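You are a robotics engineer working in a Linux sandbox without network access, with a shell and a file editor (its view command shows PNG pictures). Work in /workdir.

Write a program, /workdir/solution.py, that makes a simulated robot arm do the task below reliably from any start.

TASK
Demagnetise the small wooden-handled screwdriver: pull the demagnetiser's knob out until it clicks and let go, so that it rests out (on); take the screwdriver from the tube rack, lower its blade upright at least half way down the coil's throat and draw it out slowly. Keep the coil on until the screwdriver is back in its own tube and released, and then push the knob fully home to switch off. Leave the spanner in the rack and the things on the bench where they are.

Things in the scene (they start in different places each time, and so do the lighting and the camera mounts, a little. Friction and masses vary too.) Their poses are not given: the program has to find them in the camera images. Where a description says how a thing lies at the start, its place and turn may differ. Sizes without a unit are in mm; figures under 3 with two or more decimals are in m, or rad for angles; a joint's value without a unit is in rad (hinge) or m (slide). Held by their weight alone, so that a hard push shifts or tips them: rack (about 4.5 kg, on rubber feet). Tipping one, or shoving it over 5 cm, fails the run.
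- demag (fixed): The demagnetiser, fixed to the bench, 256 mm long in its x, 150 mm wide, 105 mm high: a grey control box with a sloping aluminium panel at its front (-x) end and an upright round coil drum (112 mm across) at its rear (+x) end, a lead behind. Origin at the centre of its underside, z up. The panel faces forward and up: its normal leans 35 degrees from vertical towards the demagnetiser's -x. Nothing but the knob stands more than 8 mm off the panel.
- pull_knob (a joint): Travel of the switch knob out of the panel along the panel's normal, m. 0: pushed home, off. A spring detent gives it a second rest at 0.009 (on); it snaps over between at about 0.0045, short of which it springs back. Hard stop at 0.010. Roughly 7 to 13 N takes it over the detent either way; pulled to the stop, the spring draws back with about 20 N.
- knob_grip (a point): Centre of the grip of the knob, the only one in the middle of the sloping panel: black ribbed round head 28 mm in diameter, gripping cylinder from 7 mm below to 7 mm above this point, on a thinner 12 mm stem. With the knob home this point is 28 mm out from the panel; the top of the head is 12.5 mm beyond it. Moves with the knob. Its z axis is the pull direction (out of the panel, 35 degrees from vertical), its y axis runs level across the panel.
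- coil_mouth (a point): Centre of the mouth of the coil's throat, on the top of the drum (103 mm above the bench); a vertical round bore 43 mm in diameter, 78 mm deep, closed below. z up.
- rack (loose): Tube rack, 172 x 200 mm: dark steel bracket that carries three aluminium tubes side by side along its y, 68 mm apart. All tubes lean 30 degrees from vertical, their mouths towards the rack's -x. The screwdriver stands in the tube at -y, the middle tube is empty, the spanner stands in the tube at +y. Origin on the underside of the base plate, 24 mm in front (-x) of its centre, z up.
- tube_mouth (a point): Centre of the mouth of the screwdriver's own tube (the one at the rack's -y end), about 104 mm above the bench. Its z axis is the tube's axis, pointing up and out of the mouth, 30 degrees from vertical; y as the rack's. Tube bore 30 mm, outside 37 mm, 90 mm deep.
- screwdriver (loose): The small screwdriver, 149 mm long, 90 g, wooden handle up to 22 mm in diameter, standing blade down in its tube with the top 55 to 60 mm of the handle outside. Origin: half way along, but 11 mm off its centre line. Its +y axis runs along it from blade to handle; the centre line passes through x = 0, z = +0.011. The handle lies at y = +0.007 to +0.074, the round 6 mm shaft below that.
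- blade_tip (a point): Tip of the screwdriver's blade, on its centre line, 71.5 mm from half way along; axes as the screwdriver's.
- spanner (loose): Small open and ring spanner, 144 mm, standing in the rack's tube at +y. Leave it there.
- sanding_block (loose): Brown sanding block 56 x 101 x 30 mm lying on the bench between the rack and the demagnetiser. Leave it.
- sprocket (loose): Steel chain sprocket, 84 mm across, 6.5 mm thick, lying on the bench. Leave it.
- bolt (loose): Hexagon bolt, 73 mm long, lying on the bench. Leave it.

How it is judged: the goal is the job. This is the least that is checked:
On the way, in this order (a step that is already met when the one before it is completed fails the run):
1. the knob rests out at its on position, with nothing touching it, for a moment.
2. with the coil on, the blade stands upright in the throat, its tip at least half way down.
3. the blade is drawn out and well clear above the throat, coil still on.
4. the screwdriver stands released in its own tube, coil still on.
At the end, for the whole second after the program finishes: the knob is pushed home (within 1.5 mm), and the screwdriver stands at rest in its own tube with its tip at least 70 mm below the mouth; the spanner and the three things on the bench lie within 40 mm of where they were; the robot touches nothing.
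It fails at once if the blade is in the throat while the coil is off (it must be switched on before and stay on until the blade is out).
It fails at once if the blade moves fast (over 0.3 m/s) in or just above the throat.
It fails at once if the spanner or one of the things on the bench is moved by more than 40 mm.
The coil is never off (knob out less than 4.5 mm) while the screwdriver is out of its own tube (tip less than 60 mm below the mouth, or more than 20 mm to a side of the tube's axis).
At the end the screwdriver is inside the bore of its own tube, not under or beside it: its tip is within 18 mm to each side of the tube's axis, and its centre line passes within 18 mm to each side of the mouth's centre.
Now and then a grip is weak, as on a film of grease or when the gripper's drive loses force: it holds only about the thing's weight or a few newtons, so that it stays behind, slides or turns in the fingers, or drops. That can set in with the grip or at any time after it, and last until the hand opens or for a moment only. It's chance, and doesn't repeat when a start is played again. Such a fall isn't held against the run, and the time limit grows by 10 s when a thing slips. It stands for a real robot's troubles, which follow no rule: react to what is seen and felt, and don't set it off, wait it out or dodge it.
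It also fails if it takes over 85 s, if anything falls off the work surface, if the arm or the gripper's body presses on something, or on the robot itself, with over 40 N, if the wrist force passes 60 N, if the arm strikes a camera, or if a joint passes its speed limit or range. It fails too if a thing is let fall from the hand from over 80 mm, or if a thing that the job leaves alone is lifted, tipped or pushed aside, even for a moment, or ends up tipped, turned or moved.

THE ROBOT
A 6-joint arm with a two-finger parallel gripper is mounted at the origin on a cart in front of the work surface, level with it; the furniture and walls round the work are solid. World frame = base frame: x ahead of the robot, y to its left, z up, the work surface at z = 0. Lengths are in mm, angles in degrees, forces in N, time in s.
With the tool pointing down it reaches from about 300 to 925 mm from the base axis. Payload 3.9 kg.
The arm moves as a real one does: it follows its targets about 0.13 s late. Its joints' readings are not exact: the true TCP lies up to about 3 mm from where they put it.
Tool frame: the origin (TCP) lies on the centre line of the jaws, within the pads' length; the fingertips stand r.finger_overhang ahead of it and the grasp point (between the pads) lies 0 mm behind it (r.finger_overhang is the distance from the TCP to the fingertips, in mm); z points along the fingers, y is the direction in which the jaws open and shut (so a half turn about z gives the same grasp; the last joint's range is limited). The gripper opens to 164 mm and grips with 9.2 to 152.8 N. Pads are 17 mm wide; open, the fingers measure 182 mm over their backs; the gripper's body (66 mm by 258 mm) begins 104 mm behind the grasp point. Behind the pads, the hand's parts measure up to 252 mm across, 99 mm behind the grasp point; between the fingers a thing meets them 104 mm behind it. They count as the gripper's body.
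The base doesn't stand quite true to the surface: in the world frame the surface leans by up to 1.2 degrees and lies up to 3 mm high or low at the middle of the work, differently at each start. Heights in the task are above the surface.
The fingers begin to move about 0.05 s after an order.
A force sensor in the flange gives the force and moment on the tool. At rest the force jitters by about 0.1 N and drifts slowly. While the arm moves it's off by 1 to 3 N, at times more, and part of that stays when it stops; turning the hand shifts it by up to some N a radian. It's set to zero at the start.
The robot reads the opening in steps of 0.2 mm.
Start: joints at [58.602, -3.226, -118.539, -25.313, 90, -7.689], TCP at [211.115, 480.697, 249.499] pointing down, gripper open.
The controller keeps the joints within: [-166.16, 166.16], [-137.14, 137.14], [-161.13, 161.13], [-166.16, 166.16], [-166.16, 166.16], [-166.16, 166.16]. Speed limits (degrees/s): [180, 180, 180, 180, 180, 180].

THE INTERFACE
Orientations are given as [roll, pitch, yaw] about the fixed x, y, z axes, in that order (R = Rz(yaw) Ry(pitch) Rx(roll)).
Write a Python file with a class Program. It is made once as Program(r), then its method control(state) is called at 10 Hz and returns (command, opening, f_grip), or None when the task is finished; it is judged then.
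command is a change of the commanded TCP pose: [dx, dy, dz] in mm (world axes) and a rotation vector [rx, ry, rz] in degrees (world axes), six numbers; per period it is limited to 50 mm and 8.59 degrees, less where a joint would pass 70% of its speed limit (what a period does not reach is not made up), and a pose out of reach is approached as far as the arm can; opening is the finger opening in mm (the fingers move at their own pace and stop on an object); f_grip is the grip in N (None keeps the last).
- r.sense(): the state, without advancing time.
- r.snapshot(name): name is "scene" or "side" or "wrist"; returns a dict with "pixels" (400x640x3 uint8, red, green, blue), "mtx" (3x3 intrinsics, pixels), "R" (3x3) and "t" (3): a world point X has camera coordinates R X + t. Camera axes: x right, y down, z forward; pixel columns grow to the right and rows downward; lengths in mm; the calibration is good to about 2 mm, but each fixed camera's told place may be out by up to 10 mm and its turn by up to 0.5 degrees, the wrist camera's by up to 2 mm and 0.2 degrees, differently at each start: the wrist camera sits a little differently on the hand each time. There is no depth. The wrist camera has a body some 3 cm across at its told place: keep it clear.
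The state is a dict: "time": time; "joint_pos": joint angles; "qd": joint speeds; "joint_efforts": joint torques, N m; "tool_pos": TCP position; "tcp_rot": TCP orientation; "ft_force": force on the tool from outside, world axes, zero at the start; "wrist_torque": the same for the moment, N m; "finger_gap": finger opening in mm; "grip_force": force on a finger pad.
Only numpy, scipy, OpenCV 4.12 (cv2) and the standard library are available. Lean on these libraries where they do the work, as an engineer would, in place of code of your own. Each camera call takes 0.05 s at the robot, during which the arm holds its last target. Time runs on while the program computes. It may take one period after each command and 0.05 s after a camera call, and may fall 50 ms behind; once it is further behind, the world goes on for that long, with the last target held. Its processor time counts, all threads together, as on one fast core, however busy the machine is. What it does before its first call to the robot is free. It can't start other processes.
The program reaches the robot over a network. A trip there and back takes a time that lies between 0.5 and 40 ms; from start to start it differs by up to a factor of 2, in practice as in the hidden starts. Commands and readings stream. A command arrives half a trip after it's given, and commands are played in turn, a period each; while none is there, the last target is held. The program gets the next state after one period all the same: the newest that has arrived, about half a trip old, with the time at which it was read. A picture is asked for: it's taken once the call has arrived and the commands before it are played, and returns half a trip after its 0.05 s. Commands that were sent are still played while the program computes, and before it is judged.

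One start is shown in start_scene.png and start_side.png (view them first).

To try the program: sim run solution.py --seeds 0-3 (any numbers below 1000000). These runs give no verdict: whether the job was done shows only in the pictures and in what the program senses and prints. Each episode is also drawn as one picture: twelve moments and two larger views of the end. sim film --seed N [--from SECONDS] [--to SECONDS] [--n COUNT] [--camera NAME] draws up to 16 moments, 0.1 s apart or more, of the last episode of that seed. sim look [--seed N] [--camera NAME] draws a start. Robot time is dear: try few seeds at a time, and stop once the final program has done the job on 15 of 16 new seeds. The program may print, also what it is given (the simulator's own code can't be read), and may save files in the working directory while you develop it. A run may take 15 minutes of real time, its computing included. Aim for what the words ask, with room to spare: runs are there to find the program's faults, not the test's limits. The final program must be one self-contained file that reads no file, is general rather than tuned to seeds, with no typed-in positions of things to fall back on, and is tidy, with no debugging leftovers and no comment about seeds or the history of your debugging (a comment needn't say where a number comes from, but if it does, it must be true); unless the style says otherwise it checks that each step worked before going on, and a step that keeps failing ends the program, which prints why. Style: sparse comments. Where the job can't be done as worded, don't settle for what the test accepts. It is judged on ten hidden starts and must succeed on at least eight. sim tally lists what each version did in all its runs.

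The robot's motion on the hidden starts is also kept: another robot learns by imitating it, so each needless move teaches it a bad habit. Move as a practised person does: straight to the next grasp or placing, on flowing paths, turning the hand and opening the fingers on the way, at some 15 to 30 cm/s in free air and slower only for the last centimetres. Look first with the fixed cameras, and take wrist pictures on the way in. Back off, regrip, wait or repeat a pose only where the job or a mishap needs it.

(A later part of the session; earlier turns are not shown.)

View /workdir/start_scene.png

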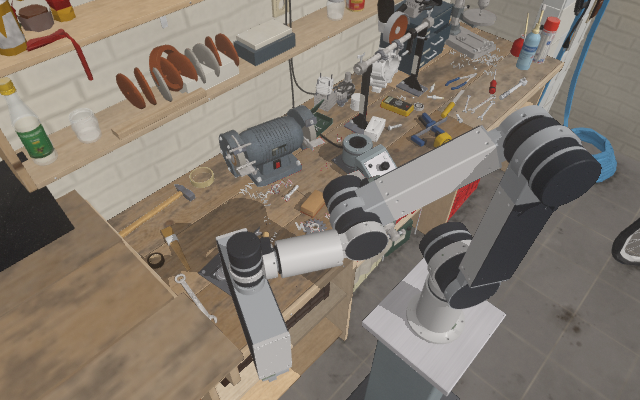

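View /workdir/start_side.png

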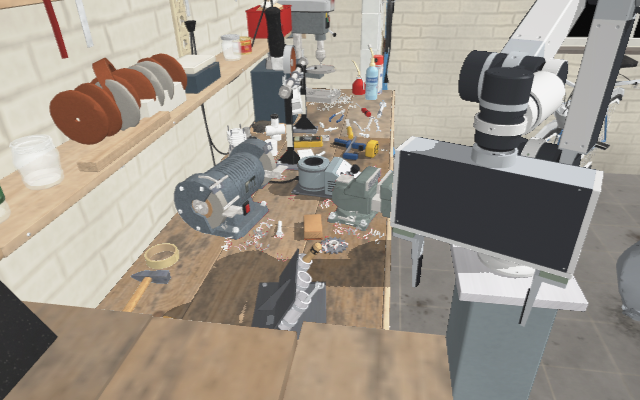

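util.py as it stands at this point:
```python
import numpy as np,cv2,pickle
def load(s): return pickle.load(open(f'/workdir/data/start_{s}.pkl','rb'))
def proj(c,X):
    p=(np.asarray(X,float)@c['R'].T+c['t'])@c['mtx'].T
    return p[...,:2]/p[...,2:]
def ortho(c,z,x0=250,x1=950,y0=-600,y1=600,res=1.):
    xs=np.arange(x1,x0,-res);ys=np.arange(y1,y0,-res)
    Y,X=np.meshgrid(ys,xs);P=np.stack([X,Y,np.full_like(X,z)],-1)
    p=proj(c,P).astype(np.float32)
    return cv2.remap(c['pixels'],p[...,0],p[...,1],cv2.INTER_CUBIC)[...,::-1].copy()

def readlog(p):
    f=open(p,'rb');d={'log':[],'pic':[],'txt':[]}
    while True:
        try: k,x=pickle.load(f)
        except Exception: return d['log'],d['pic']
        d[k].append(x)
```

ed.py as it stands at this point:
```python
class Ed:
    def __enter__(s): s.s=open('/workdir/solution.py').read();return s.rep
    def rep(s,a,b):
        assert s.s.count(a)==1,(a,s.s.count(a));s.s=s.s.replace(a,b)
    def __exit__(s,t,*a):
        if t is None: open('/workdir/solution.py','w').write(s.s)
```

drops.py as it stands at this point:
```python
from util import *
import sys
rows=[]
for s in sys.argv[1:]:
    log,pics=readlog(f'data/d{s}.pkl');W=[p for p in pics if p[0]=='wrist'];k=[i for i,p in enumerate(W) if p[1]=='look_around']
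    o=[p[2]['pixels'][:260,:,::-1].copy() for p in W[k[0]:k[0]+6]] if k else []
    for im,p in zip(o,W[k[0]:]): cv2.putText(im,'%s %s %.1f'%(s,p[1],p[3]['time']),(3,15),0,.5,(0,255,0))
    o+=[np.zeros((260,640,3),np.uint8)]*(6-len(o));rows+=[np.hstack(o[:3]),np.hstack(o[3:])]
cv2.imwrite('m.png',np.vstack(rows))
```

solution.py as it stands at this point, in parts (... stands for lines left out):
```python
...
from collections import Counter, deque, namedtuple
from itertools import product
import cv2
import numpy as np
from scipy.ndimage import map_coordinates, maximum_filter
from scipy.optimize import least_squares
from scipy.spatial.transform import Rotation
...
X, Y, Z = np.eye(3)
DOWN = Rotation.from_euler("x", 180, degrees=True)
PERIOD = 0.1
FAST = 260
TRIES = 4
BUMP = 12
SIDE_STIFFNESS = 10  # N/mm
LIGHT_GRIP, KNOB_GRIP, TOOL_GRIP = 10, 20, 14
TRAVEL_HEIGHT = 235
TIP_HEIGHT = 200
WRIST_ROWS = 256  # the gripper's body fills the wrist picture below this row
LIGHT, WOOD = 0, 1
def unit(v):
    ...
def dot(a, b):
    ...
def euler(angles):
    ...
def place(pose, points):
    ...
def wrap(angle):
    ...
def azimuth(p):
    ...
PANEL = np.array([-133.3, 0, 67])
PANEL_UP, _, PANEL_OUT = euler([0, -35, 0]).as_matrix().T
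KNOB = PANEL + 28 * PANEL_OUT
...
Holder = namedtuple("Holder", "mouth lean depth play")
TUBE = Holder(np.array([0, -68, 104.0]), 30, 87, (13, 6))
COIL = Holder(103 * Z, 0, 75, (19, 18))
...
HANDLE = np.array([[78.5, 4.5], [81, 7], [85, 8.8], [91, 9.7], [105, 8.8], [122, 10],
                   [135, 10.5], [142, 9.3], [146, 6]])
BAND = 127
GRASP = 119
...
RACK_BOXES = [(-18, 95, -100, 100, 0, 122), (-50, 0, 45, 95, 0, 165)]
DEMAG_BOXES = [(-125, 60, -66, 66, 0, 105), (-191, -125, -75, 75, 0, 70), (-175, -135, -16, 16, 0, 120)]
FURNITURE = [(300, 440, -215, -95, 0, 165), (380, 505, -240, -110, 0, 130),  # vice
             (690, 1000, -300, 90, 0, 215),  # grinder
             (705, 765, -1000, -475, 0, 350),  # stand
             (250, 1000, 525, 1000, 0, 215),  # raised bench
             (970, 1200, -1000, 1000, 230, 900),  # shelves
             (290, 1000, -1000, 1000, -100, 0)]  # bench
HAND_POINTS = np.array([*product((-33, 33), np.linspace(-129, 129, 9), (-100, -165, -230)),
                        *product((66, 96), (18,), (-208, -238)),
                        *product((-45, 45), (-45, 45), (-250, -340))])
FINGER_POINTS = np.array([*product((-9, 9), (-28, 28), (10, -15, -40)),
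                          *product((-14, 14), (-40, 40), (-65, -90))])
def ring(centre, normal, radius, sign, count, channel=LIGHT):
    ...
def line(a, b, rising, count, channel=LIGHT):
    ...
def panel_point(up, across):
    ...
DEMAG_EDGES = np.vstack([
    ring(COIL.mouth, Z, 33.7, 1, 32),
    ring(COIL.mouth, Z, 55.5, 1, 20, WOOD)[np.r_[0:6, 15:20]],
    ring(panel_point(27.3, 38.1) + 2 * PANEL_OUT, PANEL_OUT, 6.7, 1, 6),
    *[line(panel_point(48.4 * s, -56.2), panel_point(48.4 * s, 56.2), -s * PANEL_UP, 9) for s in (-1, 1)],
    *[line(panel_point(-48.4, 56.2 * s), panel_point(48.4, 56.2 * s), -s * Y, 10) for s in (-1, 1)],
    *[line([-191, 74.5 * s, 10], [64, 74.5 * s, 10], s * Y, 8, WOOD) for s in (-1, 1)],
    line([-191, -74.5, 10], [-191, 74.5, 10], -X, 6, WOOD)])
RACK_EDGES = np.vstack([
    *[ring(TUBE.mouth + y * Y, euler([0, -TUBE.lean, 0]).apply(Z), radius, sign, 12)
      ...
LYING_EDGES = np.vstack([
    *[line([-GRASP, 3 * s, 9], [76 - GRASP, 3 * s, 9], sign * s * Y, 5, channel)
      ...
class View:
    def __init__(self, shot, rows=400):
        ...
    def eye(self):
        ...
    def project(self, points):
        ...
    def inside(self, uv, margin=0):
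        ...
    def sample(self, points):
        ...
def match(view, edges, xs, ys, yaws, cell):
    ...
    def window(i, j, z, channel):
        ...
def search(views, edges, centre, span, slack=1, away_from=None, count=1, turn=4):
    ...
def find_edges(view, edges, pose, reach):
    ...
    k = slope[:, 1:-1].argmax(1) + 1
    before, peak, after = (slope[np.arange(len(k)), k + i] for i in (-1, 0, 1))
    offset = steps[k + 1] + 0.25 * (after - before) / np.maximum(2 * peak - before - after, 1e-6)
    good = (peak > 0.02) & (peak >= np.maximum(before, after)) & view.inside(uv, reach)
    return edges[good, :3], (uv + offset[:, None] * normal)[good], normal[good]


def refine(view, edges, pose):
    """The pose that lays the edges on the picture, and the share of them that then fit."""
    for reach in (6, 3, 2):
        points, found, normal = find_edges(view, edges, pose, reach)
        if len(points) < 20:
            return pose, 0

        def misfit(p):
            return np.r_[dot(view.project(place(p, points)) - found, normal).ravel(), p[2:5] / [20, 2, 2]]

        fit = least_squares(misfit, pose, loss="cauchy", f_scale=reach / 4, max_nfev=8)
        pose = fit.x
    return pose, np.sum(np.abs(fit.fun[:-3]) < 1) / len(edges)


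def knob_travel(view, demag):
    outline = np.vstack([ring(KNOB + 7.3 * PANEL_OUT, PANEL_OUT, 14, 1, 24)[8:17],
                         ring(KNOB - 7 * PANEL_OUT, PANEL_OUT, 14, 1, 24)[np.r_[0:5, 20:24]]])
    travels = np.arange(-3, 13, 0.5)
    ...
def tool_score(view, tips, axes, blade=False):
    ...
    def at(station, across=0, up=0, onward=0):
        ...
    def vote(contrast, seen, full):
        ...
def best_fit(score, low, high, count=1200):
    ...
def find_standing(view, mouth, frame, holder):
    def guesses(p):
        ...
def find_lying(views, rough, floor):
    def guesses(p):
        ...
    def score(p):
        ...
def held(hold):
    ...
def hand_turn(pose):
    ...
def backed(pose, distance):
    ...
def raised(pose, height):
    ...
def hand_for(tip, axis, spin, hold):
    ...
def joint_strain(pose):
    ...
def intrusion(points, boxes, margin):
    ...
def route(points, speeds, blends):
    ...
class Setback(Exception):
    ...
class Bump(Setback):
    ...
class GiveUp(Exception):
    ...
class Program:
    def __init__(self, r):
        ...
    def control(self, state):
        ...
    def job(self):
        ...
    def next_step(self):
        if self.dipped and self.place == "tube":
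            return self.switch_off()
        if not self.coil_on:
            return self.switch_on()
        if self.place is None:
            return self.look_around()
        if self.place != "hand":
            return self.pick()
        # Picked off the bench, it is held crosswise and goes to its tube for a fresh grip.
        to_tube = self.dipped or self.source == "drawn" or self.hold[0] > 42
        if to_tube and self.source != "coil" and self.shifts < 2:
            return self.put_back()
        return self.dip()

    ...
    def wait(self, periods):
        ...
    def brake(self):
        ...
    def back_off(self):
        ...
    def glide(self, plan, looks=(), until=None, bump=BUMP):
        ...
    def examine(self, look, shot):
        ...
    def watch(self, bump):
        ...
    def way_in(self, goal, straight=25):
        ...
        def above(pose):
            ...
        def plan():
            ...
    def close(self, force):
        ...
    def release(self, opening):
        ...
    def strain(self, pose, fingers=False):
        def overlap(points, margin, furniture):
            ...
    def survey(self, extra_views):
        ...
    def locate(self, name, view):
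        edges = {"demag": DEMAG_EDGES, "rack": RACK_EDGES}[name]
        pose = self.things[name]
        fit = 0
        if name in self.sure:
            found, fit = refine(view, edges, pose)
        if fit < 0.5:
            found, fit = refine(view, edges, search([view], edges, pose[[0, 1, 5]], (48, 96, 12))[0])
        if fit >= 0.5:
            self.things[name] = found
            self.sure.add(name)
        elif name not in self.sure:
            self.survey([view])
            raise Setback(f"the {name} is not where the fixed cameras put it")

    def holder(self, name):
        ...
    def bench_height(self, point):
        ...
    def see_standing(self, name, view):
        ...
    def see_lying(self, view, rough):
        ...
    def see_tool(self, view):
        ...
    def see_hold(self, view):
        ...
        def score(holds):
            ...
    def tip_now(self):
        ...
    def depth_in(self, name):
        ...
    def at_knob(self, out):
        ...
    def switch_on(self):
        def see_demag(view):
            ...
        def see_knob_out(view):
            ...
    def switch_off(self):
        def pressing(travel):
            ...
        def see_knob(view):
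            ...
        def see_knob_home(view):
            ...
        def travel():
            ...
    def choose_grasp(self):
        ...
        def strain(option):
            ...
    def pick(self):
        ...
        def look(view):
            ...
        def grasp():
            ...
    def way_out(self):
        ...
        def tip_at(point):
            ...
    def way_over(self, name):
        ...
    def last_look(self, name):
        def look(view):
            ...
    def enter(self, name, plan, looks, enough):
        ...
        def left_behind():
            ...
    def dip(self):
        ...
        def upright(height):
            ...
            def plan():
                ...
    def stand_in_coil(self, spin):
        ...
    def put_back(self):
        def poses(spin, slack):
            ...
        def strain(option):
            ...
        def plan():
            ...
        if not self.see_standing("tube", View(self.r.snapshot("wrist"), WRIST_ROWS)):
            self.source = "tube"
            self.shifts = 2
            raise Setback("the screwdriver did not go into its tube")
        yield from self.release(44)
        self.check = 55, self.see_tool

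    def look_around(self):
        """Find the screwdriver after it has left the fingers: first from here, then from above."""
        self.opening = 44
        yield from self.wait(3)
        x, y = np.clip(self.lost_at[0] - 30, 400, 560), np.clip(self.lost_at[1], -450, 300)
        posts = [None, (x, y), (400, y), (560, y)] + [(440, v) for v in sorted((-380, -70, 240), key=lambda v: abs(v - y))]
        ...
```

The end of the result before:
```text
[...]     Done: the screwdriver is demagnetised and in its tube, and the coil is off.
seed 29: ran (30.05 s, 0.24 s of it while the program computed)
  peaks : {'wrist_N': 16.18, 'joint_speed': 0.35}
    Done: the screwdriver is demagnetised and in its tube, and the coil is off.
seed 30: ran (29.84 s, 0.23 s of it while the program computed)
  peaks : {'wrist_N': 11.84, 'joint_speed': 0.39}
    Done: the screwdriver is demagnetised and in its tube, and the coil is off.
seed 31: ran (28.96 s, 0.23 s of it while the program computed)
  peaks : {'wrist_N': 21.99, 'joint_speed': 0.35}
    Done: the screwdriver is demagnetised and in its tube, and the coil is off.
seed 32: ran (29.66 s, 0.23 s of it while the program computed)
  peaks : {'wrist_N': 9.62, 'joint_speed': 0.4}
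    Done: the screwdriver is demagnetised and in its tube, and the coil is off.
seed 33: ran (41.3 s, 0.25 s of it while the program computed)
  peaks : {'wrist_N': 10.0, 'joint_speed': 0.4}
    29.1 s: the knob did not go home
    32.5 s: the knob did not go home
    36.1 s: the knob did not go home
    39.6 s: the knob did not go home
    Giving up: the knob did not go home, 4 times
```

```bash
cd /workdir; cat > ins.py <<'E'
from util import *
import sys
np.set_printoptions(precision=1,suppress=True,linewidth=170)
def txt(p):
    f=open(p,'rb');t=0
    while True:
        try: k,x=pickle.load(f)
        except Exception: return
        if k=='log': t=x[1]['time']
        if k=='txt': yield t,x
rows=[]
for a in sys.argv[1:]:
    s,t0,t1,*fl=a.split(':');t0=float(t0);t1=float(t1);log,pics=readlog(f'data/d{s}.pkl');print('==',s)
    if fl:
      for tag,st,p,op in log:
        if float(fl[0])<=st['time']<=float(fl[1]): print(tag,'%.2f'%st['time'],p[:3],st['tool_pos'],st['ft_force'],'%.1f %.1f'%(st['finger_gap'],st['grip_force']))
    for t,x in txt(f'data/d{s}.pkl'):
        if t0<=t<=t1: print('%.1f'%t,x)
    o=[]
    for n,tag,c,st,p in pics:
        if n=='wrist' and t0<=st['time']<=t1:
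            im=cv2.resize(c['pixels'][130:262,260:340,::-1],None,fx=3,fy=3,interpolation=cv2.INTER_CUBIC);cv2.putText(im,'%s %s %.1f'%(s,tag,st['time']),(3,15),0,.5,(0,255,0));o.append(im)
    o=o[:8];rows.append(np.hstack(o+[o[0]*0]*(8-len(o))))
cv2.imwrite('m.png',np.vstack(rows))
E
python3 ins.py 22:24:31:25.4:27 33:26:36:27.2:28.8 24:8:25:22:22.8 28:8:27:24:24.7 26:8:24
```

View /workdir/m.png

```text
== 22
switch_off 25.49 [ 424.2 -332.3  143.5] [ 422.9 -332.4  147. ] [0.  2.  0.1] 0.4 0.0
switch_off 25.59 [ 424.8 -332.3  142.4] [ 423.5 -332.2  145.8] [-0.1  1.8  0.2] 0.4 0.0
switch_off 25.69 [ 425.4 -332.2  141.3] [ 424.1 -332.1  144.6] [-0.2  1.9  0.2] 0.4 0.0
switch_off 25.79 [ 426.1 -332.2  140.1] [ 424.8 -332.   143.5] [ 0.1  2.3 -0.2] 0.4 0.0
switch_off 25.89 [ 426.7 -332.1  139. ] [ 425.4 -331.9  142.3] [-0.2  2.3  0.5] 0.4 0.0
switch_off 25.99 [ 427.3 -332.1  137.9] [ 426.1 -331.8  141.2] [-0.4  2.2  0.6] 0.4 0.0
switch_off 26.09 [ 427.8 -332.   137.1] [ 426.7 -331.7  140. ] [-0.6  2.1  0.2] 0.4 0.0
switch_off 26.19 [ 428.2 -332.   136.3] [ 427.4 -331.6  139. ] [-0.1  1.9  0.5] 0.4 0.0
switch_off 26.29 [ 428.8 -331.9  135.3] [ 427.9 -331.6  138.1] [-0.   1.8  0.1] 0.4 0.0
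switch_off 26.39 [ 429.2 -331.9  134.5] [ 428.4 -331.6  137.3] [-0.6  1.8 -0. ] 0.4 0.0
switch_off 26.49 [ 429.2 -331.9  134.5] [ 428.8 -331.6  136.3] [-0.1  1.8 -0.1] 0.4 0.0
switch_off 26.59 [ 428.7 -332.   137.3] [ 429.3 -331.5  135.5] [0.  2.  0.2] 0.4 0.0
switch_off 26.69 [ 427.  -332.1  145.1] [ 429.4 -331.5  135.2] [-0.2  1.7  0.8] 0.4 0.0
switch_off 26.79 [ 424.2 -332.4  158.3] [ 428.7 -330.7  136. ] [-0.1  2.6 -1.6] 0.4 0.0
switch_off 26.89 [ 421.  -332.7  173.4] [ 427.4 -330.5  141.5] [ 0.2  2.3 -1.5] 0.4 0.0
switch_off 26.99 [ 418.7 -332.9  184.4] [ 425.4 -331.   152.3] [ 0.4  2.2 -1. ] 0.4 0.0
24.5 ('refine', (array([ 576.8, -318.5,   10.1,   -0.4,    5.4,    5.5]), np.float64(0.6697247706422018)))
27.2 ('refine', (array([ 579.6, -318.3,    7. ,   -0.5,    4.5,    5.3]), np.float64(0.6238532110091743)))
27.2 ('knob_travel', np.float64(4.5))
27.8 ('refine', (array([ 580.2, -318.2,    6.9,   -0.4,    4.1,    5.2]), np.float64(0.6605504587155964)))
28.0 ('refine', (array([ 580. , -318.2,    7. ,   -0.4,    4.3,    5.3]), np.float64(0.6605504587155964)))
30.6 ('refine', (array([ 579.8, -318.3,    7.4,   -0.4,    4.2,    5.2]), np.float64(0.6238532110091743)))
30.6 ('knob_travel', np.float64(3.0))
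== 33
switch_off 27.21 [ 433.8 -336.7  145.2] [ 432.7 -336.6  148.9] [0.9 0.  0. ] 0.4 0.0
switch_off 27.31 [ 434.4 -336.8  144.1] [ 433.2 -336.5  147.7] [ 0.5  0.  -0.3] 0.4 0.0
switch_off 27.41 [ 435.  -336.9  143. ] [ 433.8 -336.4  146.5] [ 0.6  0.1 -0. ] 0.4 0.0
switch_off 27.51 [ 435.6 -337.   141.9] [ 434.4 -336.5  145.2] [0.7 0.  0.2] 0.4 0.0
switch_off 27.61 [ 436.3 -337.1  140.8] [ 435.  -336.5  144. ] [0.6 0.2 0.6] 0.4 0.0
switch_off 27.71 [ 436.9 -337.2  139.7] [ 435.6 -336.6  142.9] [0.6 0.1 1.1] 0.4 0.0
switch_off 27.81 [ 437.5 -337.2  138.5] [ 436.2 -336.7  141.8] [ 0.5 -0.   0.6] 0.4 0.0
switch_off 27.91 [ 437.9 -337.3  137.8] [ 436.8 -336.7  140.6] [ 0.5  0.1 -0. ] 0.4 0.0
switch_off 28.01 [ 438.4 -337.4  136.9] [ 437.3 -336.8  139.4] [ 0.4  0.5 -0.3] 0.4 0.0
switch_off 28.11 [ 438.9 -337.5  136. ] [ 437.8 -336.8  138.5] [ 0.3  0.1 -0.2] 0.4 0.0
switch_off 28.21 [ 439.4 -337.5  135.2] [ 438.2 -336.8  137.6] [ 0.1 -0.2  0.3] 0.4 0.0
switch_off 28.31 [ 439.4 -337.5  135.2] [ 438.7 -336.8  136.6] [0.8 0.4 0.3] 0.4 0.0
switch_off 28.41 [ 438.8 -337.4  137.9] [ 439.1 -336.8  135.7] [ 1.  -0.  -0.1] 0.4 0.0
switch_off 28.51 [ 437.2 -337.2  145.8] [ 439.2 -336.8  135.4] [0.5 0.2 0.4] 0.4 0.0
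switch_off 28.61 [ 434.4 -336.8  159. ] [ 439.1 -336.7  136.9] [ 0.8 -0.3 -1.1] 0.4 0.0
switch_off 28.71 [ 431.2 -336.3  174. ] [ 438.  -336.2  142.7] [ 1.2 -0.2 -1.4] 0.4 0.0
26.3 ('refine', (array([ 585.6, -359.6,   10.4,   -0.1,    5.6,   -8.5]), np.float64(0.6880733944954128)))
29.0 ('refine', (array([ 587.1, -359.4,    9.2,   -0.1,    5.1,   -8.4]), np.float64(0.7064220183486238)))
29.0 ('knob_travel', np.float64(7.5))
29.6 ('refine', (array([ 587.3, -359.6,    9. ,   -0.1,    5. ,   -8.4]), np.float64(0.6880733944954128)))
29.8 ('refine', (array([ 587.2, -359.3,    8.8,    0. ,    5.2,   -8.3]), np.float64(0.6972477064220184)))
32.4 ('refine', (array([ 587. , -359.4,    9.4,   -0.1,    5.2,   -8.4]), np.float64(0.7064220183486238)))
32.4 ('knob_travel', np.float64(6.5))
33.0 ('refine', (array([ 586.9, -359.2,    9.3,    0.1,    5.2,   -8.4]), np.float64(0.6972477064220184)))
33.2 ('refine', (array([ 586.7, -359.2,    8.9,    0. ,    5.5,   -8.4]), np.float64(0.6880733944954128)))
36.0 ('refine', (array([ 586.9, -359.3,    9.3,   -0. ,    5.3,   -8.4]), np.float64(0.6605504587155964)))
36.0 ('knob_travel', np.float64(6.5))
== 24
put_back 22.00 [505.2 117.  135. ] [499.4 118.9 149. ] [ 1.6  2.4 -1.1] 20.4 14.0
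put_back 22.10 [505.2 117.  135. ] [502.6 118.4 142.1] [ 2.1  1.7 -2.1] 20.4 14.0
put_back 22.20 [505.2 117.  135. ] [504.7 118.  138.2] [-7.8  4.3 14.9] 20.4 14.0
put_back 22.38 [505.2 117.  135. ] [506.5 118.1 138.2] [ 1.2  2.4 -0.5] 21.5 0.0
switch_off 22.48 [504.  117.2 137.6] [506.  117.8 136.8] [1.2 2.9 0. ] 33.0 0.0
switch_off 22.58 [505.2 117.  135. ] [505.9 117.7 136.4] [ 1.4  2.9 -0.4] 42.5 0.0
switch_off 22.68 [505.2 117.  135. ] [505.5 117.6 137.1] [1.7 2.5 0.2] 43.8 0.0
switch_off 22.78 [504.  117.2 137.4] [505.4 117.6 136.6] [ 1.8  2.5 -0.3] 44.1 0.0
8.8 ('refine', (array([535.4, 185.6,   6.3,   1.3,  -0.9, -12.1]), np.float64(0.9083333333333333)))
8.8 ('find_standing', ([array([571.3, 109.8,  39.9]), array([-0.6,  0.1,  0.8])], np.float32(4.2903004)))
9.4 ('refine', (array([534.4, 185.4,   6. ,   1.4,  -0.8, -12. ]), np.float64(0.825)))
9.4 ('find_standing', ([array([567.6, 108.5,  34.5]), array([-0.6,  0.1,  0.8])], np.float32(4.240191)))
20.5 ('refine', (array([534.4, 185.8,   5.5,   1.5,  -0.7, -12.1]), np.float64(0.875)))
22.1 ('find_standing', ([array([557.9, 114.1,  29.2]), array([-0.4,  0.1,  0.9])], np.float32(3.712048)))
23.9 ('refine', (array([534. , 185.2,   6.6,   1.5,  -0.7, -11.9]), np.float64(0.8166666666666667)))
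23.9 ('find_standing', ([array([559.6, 116.9,  32.7]), array([-0.5,  0. ,  0.9])], np.float32(4.350281)))
== 28
put_back 24.09 [ 450.9 -512.9  133.6] [ 449.9 -513.4  135.6] [-9.6 -1.6 11.5] 20.4 14.0
put_back 24.26 [ 450.9 -512.9  133.6] [ 450.5 -514.   135. ] [-2.8 -0.8 -0.7] 22.1 0.0
switch_off 24.36 [ 449.8 -513.1  136.3] [ 450.8 -513.4  134.2] [-2.7 -1.  -0.3] 34.3 0.0
switch_off 24.46 [ 450.9 -512.9  133.6] [ 450.9 -513.   133.9] [-2.5 -1.4  0.6] 42.7 0.0
switch_off 24.56 [ 450.9 -512.9  133.6] [ 450.6 -512.2  134.2] [-2.5 -0.9  0.5] 43.8 0.0
switch_off 24.66 [ 449.5 -513.2  135.9] [ 450.7 -512.3  134.2] [-2.5 -1.3 -0. ] 44.1 0.0
8.2 ('refine', (array([ 454. , -441.7,    2.4,   -0.1,   -1.1,   12.5]), np.float64(0.85)))
8.2 ('find_standing', ([array([ 514.6, -497.5,   35.4]), array([-0.6, -0.1,  0.8])], np.float32(3.8285465)))
8.9 ('refine', (array([ 454.5, -441.1,    2.6,   -0.2,   -1.1,   12.5]), np.float64(0.85)))
8.9 ('find_standing', ([array([ 511.9, -497.7,   35.7]), array([-0.5, -0.1,  0.8])], np.float32(4.4133635)))
22.4 ('refine', (array([ 455.2, -441. ,    1.7,   -0.2,   -1.1,   12.5]), np.float64(0.9)))
24.0 ('find_standing', ([array([ 511. , -500.7,   32.6]), array([-0.5, -0.1,  0.8])], np.float32(3.9808903)))
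25.8 ('refine', (array([ 454.2, -441.1,    2.7,   -0.2,   -1.1,   12.5]), np.float64(0.825)))
25.8 ('find_standing', ([array([ 508.5, -504.9,   29.2]), array([-0.5, -0.1,  0.9])], np.float32(4.330903)))
== 26
8.4 ('refine', (array([ 458.5, -441.3,   -0.7,   -0.2,   -0.2,  -10. ]), np.float64(0.7333333333333333)))
8.4 ('find_standing', ([array([ 489.5, -515.7,   29.2]), array([-0.5,  0.1,  0.8])], np.float32(3.6779215)))
21.8 ('refine', (array([ 457.5, -440.6,    0.4,   -0.4,   -0.2,   -9.9]), np.float64(0.8333333333333334)))
23.5 ('find_standing', ([array([ 487.9, -511.9,   31.6]), array([-0.5,  0.1,  0.9])], np.float32(4.000291)))
```

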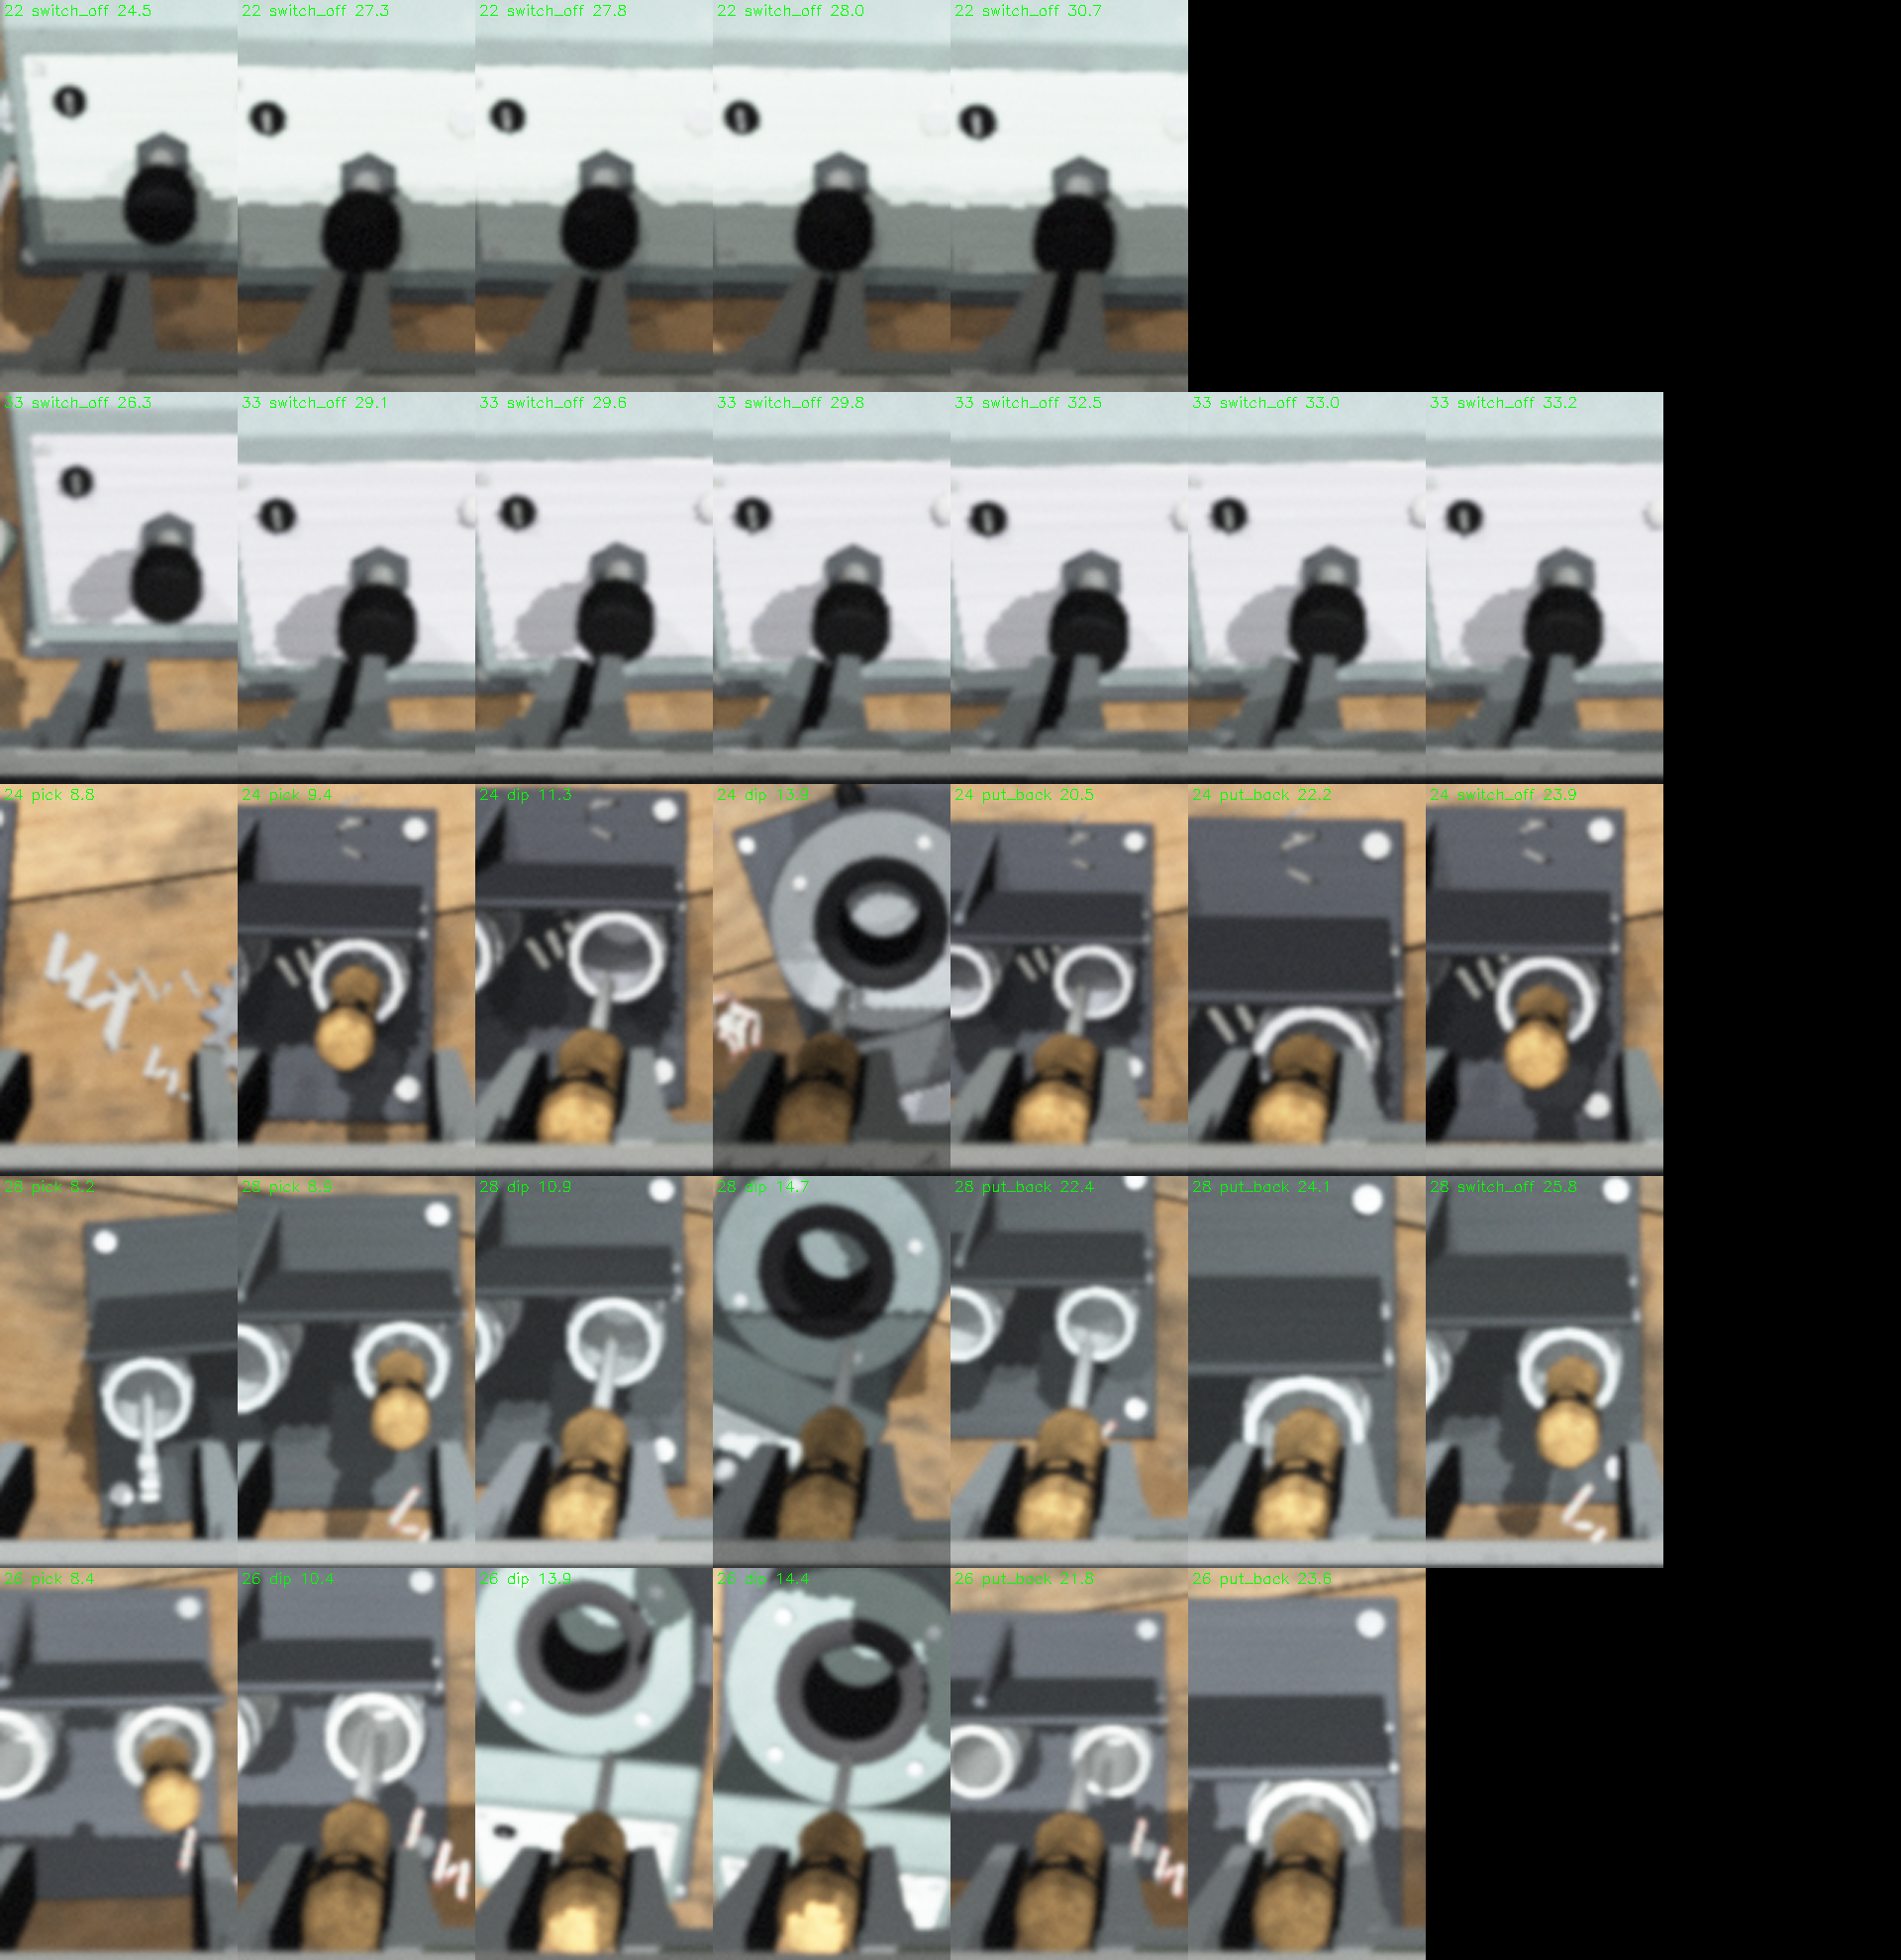

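```bash
cd /workdir; python3 - <<'E'
from ed import Ed
with Ed() as rep:
    rep('''def refine(view, edges, pose):
    """The pose that lays the edges on the picture, and the share of them that then fit."""
    for reach in (6, 3, 2):
        points, found, normal = find_edges(view, edges, pose, reach)
        if len(points) < 20:
            return pose, 0

        def misfit(p):
            return np.r_[dot(view.project(place(p, points)) - found, normal).ravel(), p[2:5] / [20, 2, 2]]

        fit = least_squares(misfit, pose, loss="cauchy", f_scale=reach / 4, max_nfev=8)
        pose = fit.x
    return pose, np.sum(np.abs(fit.fun[:-3]) < 1) / len(edges)
''','''def refine(view, edges, pose, reaches):
    """The pose that lays the edges on the picture, and the share of them that then fit."""
    for reach in reaches:
        points, found, normal = find_edges(view, edges, pose, reach)
        if len(points) < 20:
            return pose, 0

        def misfit(p):
            pixels = dot(view.project(place(p, points)) - found, normal).ravel()
            return np.r_[np.arcsinh(pixels * 6 / reach) * reach / 6, p[2:5] / [20, 1.2, 1.2]]

        fit = least_squares(misfit, pose, max_nfev=8)
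        pose = fit.x
    return pose, np.sum(np.abs(fit.fun[:-3]) < 0.6) / len(edges)
''')
    rep('''        pose = self.things[name]
        fit = 0
        if name in self.sure:
            found, fit = refine(view, edges, pose)
        if fit < 0.5:
            found, fit = refine(view, edges, search([view], edges, pose[[0, 1, 5]], (48, 96, 12))[0])
        if fit >= 0.5:
''','''        pose = self.things[name]
        found, fit = refine(view, edges, pose, (2, 2)) if name in self.sure else (pose, 0)
        if fit < 0.7:
            rough, = search([view], edges, pose[[0, 1, 5]], (48, 96, 12))
            fits = [refine(view, edges, rough, reaches) for reaches in ((5, 3, 2), (3, 2, 2, 2))]
            found, fit = max(fits + [(found, fit)], key=lambda result: result[1])
        if fit >= 0.6:
''')
E
cat > tloc.py <<'E'
import solution as S,time,glob
from util import *
np.set_printoptions(precision=1,suppress=True,linewidth=170)
class Rr:
    def __init__(s,d): s.d=d
    def snapshot(s,n): return s.d[n]
for s in list(range(20,34))+[0,3,10,12,5]:
    log,pics=readlog(f'data/d{s}.pkl');P=S.Program.__new__(S.Program);P.things={};P.sure=set();P.r=Rr({p[0]:p[2] for p in pics if p[0]!='wrist'});P.survey([])
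    W=[p for p in pics if p[0]=='wrist'];out={'demag':[],'rack':[]};c0={k:v.copy() for k,v in P.things.items()};tm=0;last=None
    o=S.refine;fits=[]
    def g(*a): r=o(*a);fits.append(r[1]);return r
    S.refine=g;kt=[]
    for p in W:
        if p[1] in('dip','look_around'): continue
        v=S.View(p[2],256);name=min(P.things,key=lambda k:abs(P.things[k][1]-p[3]['tool_pos'][1]))
        t=time.time();fits.clear();P.locate(name,v);tm=max(tm,time.time()-t);out[name].append(np.r_[P.things[name],max(fits)*100,len(fits)])
        if name=='demag': kt.append(S.knob_travel(v,P.things[name]))
    S.refine=o
    for k,a in out.items():
        a=np.array(a);print(s,k.ljust(5),np.median(a[:,:6],0),'range',np.ptp(a[:,:6],axis=0),'fit',a[:,6].astype(int),a[:,7].astype(int),'coarse err',(c0[k]-a[-1,:6])[[0,1,5]],np.array(kt) if k=='demag' else '%.3f'%tm)
E
python3 tloc.py
```

```text
20 demag [ 584.6 -366.3    9.6   -0.7   -0.5    0.5] range [0.9 0.9 0.9 0.3 0.3 0.1] fit [91 88 76 88 89 88] [2 1 1 1 1 1] coarse err [  9.3 -21.9  -0.5] [ 0.  -0.5  9.   8.5  9.  -0.5]
20 rack  [419.7 200.5  -1.4  -0.5  -1.   13.6] range [1.  0.6 0.8 0.2 0.1 0.1] fit [85 86 88 70 81] [2 1 1 3 1] coarse err [ 6.3 -3.5 -1.6] 0.049
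21 demag [610.4 234.8   0.4  -0.4   1.4 -12.1] range [1.5 0.5 1.4 0.2 0.8 0.1] fit [89 89 76 80 90 90] [2 1 1 1 1 1] coarse err [-4.1  7.1  4.1] [ 0.5  1.  10.   9.  10.5  1. ]
21 rack  [ 533.5 -346.7    7.    -0.7    0.5  -11.4] range [1.1 0.4 0.7 0.2 0.1 0.1] fit [86 82 89 69 77] [2 1 1 3 1] coarse err [ 0.5 -2.4 -0.6] 0.050
22 demag [ 587.8 -316.8    2.2   -0.3    0.6    4.1] range [0.6 0.7 0.9 0.2 0.4 0.1] fit [89 92 77 83 88 89 89 90 90] [2 1 1 1 1 1 1 1 1] coarse err [-14.9   9.9  -0.1] [0.5 1.  9.5 9.5 9.  9.  9.5 9.5 8. ]
22 rack  [532.5 180.8  -2.1   0.    0.1   9.4] range [1.7 0.7 1.3 0.1 0.1 0.1] fit [90 85 88 75 84] [2 1 1 1 1] coarse err [-10.    7.4  -1.4] 0.042
23 demag [603.  239.6   3.2  -0.2   0.2 -11.6] range [2.2 1.1 1.1 0.2 0.5 0.1] fit [90 90 78 85 92 89] [2 1 1 1 1 1] coarse err [ 0.1 -3.6 -0.4] [ 1.   1.   9.5  9.  10.   0.5]
23 rack  [ 483.  -387.5    8.2   -0.8   -0.7   -8.5] range [0.9 0.2 1.9 0.1 0.2 0.1] fit [79 85 88 70 80] [2 1 1 1 1] coarse err [-3.  -0.6  0.4] 0.045
24 demag [ 595.  -340.3    0.1    0.8   -0.5   -0.1] range [0.8 0.4 0.7 0.2 0.4 0.1] fit [92 90 72 90 87 88] [2 1 1 1 1 1] coarse err [-1.2 -2.7  0.2] [ 1.5  1.  10.   9.  10.   0.5]
24 rack  [534.3 185.3   6.4   1.4  -0.7 -12.1] range [1.9 1.  1.7 0.2 0.2 0.2] fit [90 81 86 67 80] [2 1 1 3 1] coarse err [ 3.  -9.1 -0.1] 0.052
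25 demag [573.7 179.2   0.8   0.    1.3  -4.1] range [2.5 0.7 2.  0.5 0.5 0.1] fit [89 89 76 86 92 88] [2 1 1 1 1 1] coarse err [-6.3 -0.2  0.1] [ 0.   2.   9.5  9.5 10.5  1. ]
25 rack  [ 466.7 -401.5    4.9   -0.2    0.5    8. ] range [1.2 0.6 1.5 0.2 0.4 0.1] fit [86 83 86 62 67] [2 1 1 3 3] coarse err [-16.3  -7.4  -0. ] 0.052
26 demag [591.8 214.2  -1.7   0.1   0.8   5.6] range [1.6 9.2 4.1 1.1 0.5 1.3] fit [64 83 77 69 91 90] [2 1 1 3 1 1] coarse err [-3.4 15.8  2.3] [-0.5  1.   9.   9.5 10.   1. ]
26 rack  [ 456.8 -440.5    0.4   -0.3   -0.2  -10. ] range [2.9 3.7 5.6 0.8 0.2 0.3] fit [65 72 82 70 74] [2 1 1 1 1] coarse err [-2.6 23.9  1.9] 0.060
27 demag [ 611.7 -338.9    2.6    0.6   -0.5   -5.4] range [0.9 0.6 0.9 0.3 0.4 0.1] fit [89 86 79 89 87 89] [2 1 1 1 1 1] coarse err [-5.6 13.9 -2.6] [ 1.   1.   9.5  9.5 10.  -0.5]
27 rack  [515.7 180.8   5.8   1.   -0.8  -8.9] range [1.7 0.4 1.4 0.1 0.2 0.2] fit [92 86 87 74 82] [2 1 1 1 1] coarse err [-8.2 -1.8  0.9] 0.039
28 demag [615.2 264.7   6.4   0.6  -0.1 -13.8] range [2.9 0.6 1.5 0.6 0.8 0.2] fit [85 90 74 84 91 88] [2 1 1 1 1 1] coarse err [-6.3  7.6  1.8] [1.  0.5 9.5 9.  9.5 0.5]
28 rack  [ 454.1 -441.1    2.6   -0.1   -1.1   12.5] range [1.7 0.7 1.4 0.1 0.1 0.1] fit [85 85 90 69 81] [2 1 1 3 1] coarse err [-16.1  17.2  -0.5] 0.048
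29 demag [565.6 230.4  -2.8  -0.7   0.4  -6.9] range [1.7 7.  4.  1.2 0.7 0.7] fit [71 90 78 74 92 89] [2 1 1 1 1 1] coarse err [-4.5 17.5 -1.1] [1.5 0.5 9.5 9.  9.5 0. ]
29 rack  [ 385.2 -353.9    8.2   -1.1   -0.7   -3.6] range [1.3 2.7 3.3 0.4 0.2 0.1] fit [69 80 88 71 79] [2 1 1 1 1] coarse err [ 14.4 -16.9  -0.4] 0.043
30 demag [578.1 232.2  -2.2  -0.2  -0.3   2.4] range [1.8 8.2 3.5 1.  0.4 1.1] fit [76 88 74 67 90 88] [2 1 1 3 1 1] coarse err [ 7.4  0.8 -2.4] [ 1.5  0.5 10.  10.5 10.   0. ]
30 rack  [ 452.9 -350.1   -0.7   -0.1   -1.4  -11.4] range [2.1 3.  4.1 0.3 0.2 0.2] fit [65 77 80 70 74] [2 1 1 1 1] coarse err [ 7.8 -5.4 -0.7] 0.052
31 demag [ 599.7 -372.4    3.9    0.3   -0.9   -1.3] range [1.1 0.8 0.5 0.3 0.3 0.1] fit [88 87 72 85 87 86] [2 1 1 1 1 1] coarse err [ 0.1 -0.5  1.3] [ 1.5  1.  10.   9.5  9.5  0.5]
31 rack  [587.  147.4   5.5   0.8  -1.2  -9.7] range [2.  0.6 1.  0.1 0.1 0.1] fit [85 85 88 69 80] [2 1 1 3 1] coarse err [ -7.6 -13.3   1.7] 0.050
32 demag [ 598.7 -328.3    5.7    0.3    0.    -5.6] range [2.5 5.3 4.2 0.8 0.6 0.6] fit [62 89 77 66 75 90] [2 3 1 3 1 1] coarse err [-1.8 -0.6  1.6] [-0.5  0.   9.5  7.  10.5  0. ]
32 rack  [465.3 268.2   1.1   0.4  -0.7   4.5] range [3.2 5.3 4.9 0.7 0.3 0.2] fit [69 89 89 71 83] [2 1 1 1 1] coarse err [ 0.5  5.4 -0.4] 0.059
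33 demag [ 596.2 -361.     3.4   -0.3    0.9   -7.5] range [1.9 2.1 2.5 0.1 0.7 0.2] fit [88 90 78 88 90 87 88 87 88 88 88 88 87 88 88] [2 1 1 1 1 1 1 1 1 1 1 1 1 1 1] coarse err [-11.2   3.    3.5] [ 1.5  1.   9.5  9.5  9.5  9.5  8.   9.   9.5  8.5  9.5 10.   9.   9.5 10. ]
33 rack  [467.9 255.3   1.2   0.2   0.6   0.8] range [2.2 2.2 2.3 0.2 0.2 0.1] fit [90 88 90 72 80] [2 1 1 1 1] coarse err [-8.1  8.9 -0.8] 0.046
0 demag [599.1 196.3   8.4   0.9   0.6 -14.2] range [1.8 0.8 1.5 0.4 0.4 0.1] fit [88 89 78 80 89 88] [2 1 1 1 1 1] coarse err [-2.   0.7  2.2] [ 1.   0.5  9.5  8.5  9.5 -0.5]
0 rack  [ 537.1 -339.6    2.     0.6   -0.3    6.3] range [0.8 0.2 0.6 0.2 0.1 0.1] fit [85 84 89 81] [2 1 1 1] coarse err [-14.9   5.6  -2.4] 0.038
3 demag [ 569.2 -346.5   -0.     0.3   -0.7    2. ] range [0.5 0.6 1.3 0.2 0.4 0.1] fit [91 89 77 86 88 88] [2 1 1 1 1 1] coarse err [ -2.3 -11.4  -2. ] [ 0.5  0.5  9.5  9.  10.   0. ]
3 rack  [395.5 249.7  -2.1   0.7  -1.4 -10.1] range [1.3 0.6 1.6 0.  0.1 0. ] fit [83 74 78 57] [2 1 1 3] coarse err [-2.5 -4.6 -1.9] 0.052
10 demag [619.9 195.3   3.9   0.6   1.3 -10.3] range [2.5 0.6 1.4 0.2 0.4 0.1] fit [92 92 79 85 91 91] [2 1 1 1 1 1] coarse err [4.1 4.7 2.3] [0.5 0.5 9.5 9.  9.5 0. ]
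10 rack  [ 430.5 -424.4    1.2    0.5    0.2    9.5] range [1.  0.3 0.8 0.1 0.1 0.1] fit [86 84 90 85 91 70 82] [2 1 1 1 1 1 1] coarse err [-1.2  3.5 -1.5] 0.044
12 demag [ 581.8 -368.9    8.8   -0.2   -0.3   -9.6] range [1.3 0.8 0.9 0.1 0.6 0.1] fit [91 88 77 85 88 89] [2 1 1 1 1 1] coarse err [  6.  -10.2   1.6] [ 1.5  1.  10.   9.5 10.5  1. ]
12 rack  [432.8 201.6  -0.2  -0.1  -1.2 -11.5] range [1.2 0.6 1.4 0.1 0.2 0.1] fit [80 81 79 80 77] [2 1 1 1 1] coarse err [-0.8  4.4 -0.5] 0.054
5 demag [ 568.9 -359.5   -3.1    0.9    0.4   -6.6] range [1.5 0.8 0.6 0.2 0.6 0.1] fit [91 89 77 38 35 89 90 90] [2 1 1 3 3 1 1 1] coarse err [0.8 7.6 2.6] [ 1.   0.5 10.  -3.  -3.   9.5 10.   0.5]
5 rack  [589.1 154.    3.6   1.2   0.  -13.3] range [2.4 0.6 2.4 0.3 0.3 0.2] fit [89 82 86 70 72] [2 1 1 1 1] coarse err [-0.4 -4.8  1.3] 0.057
```

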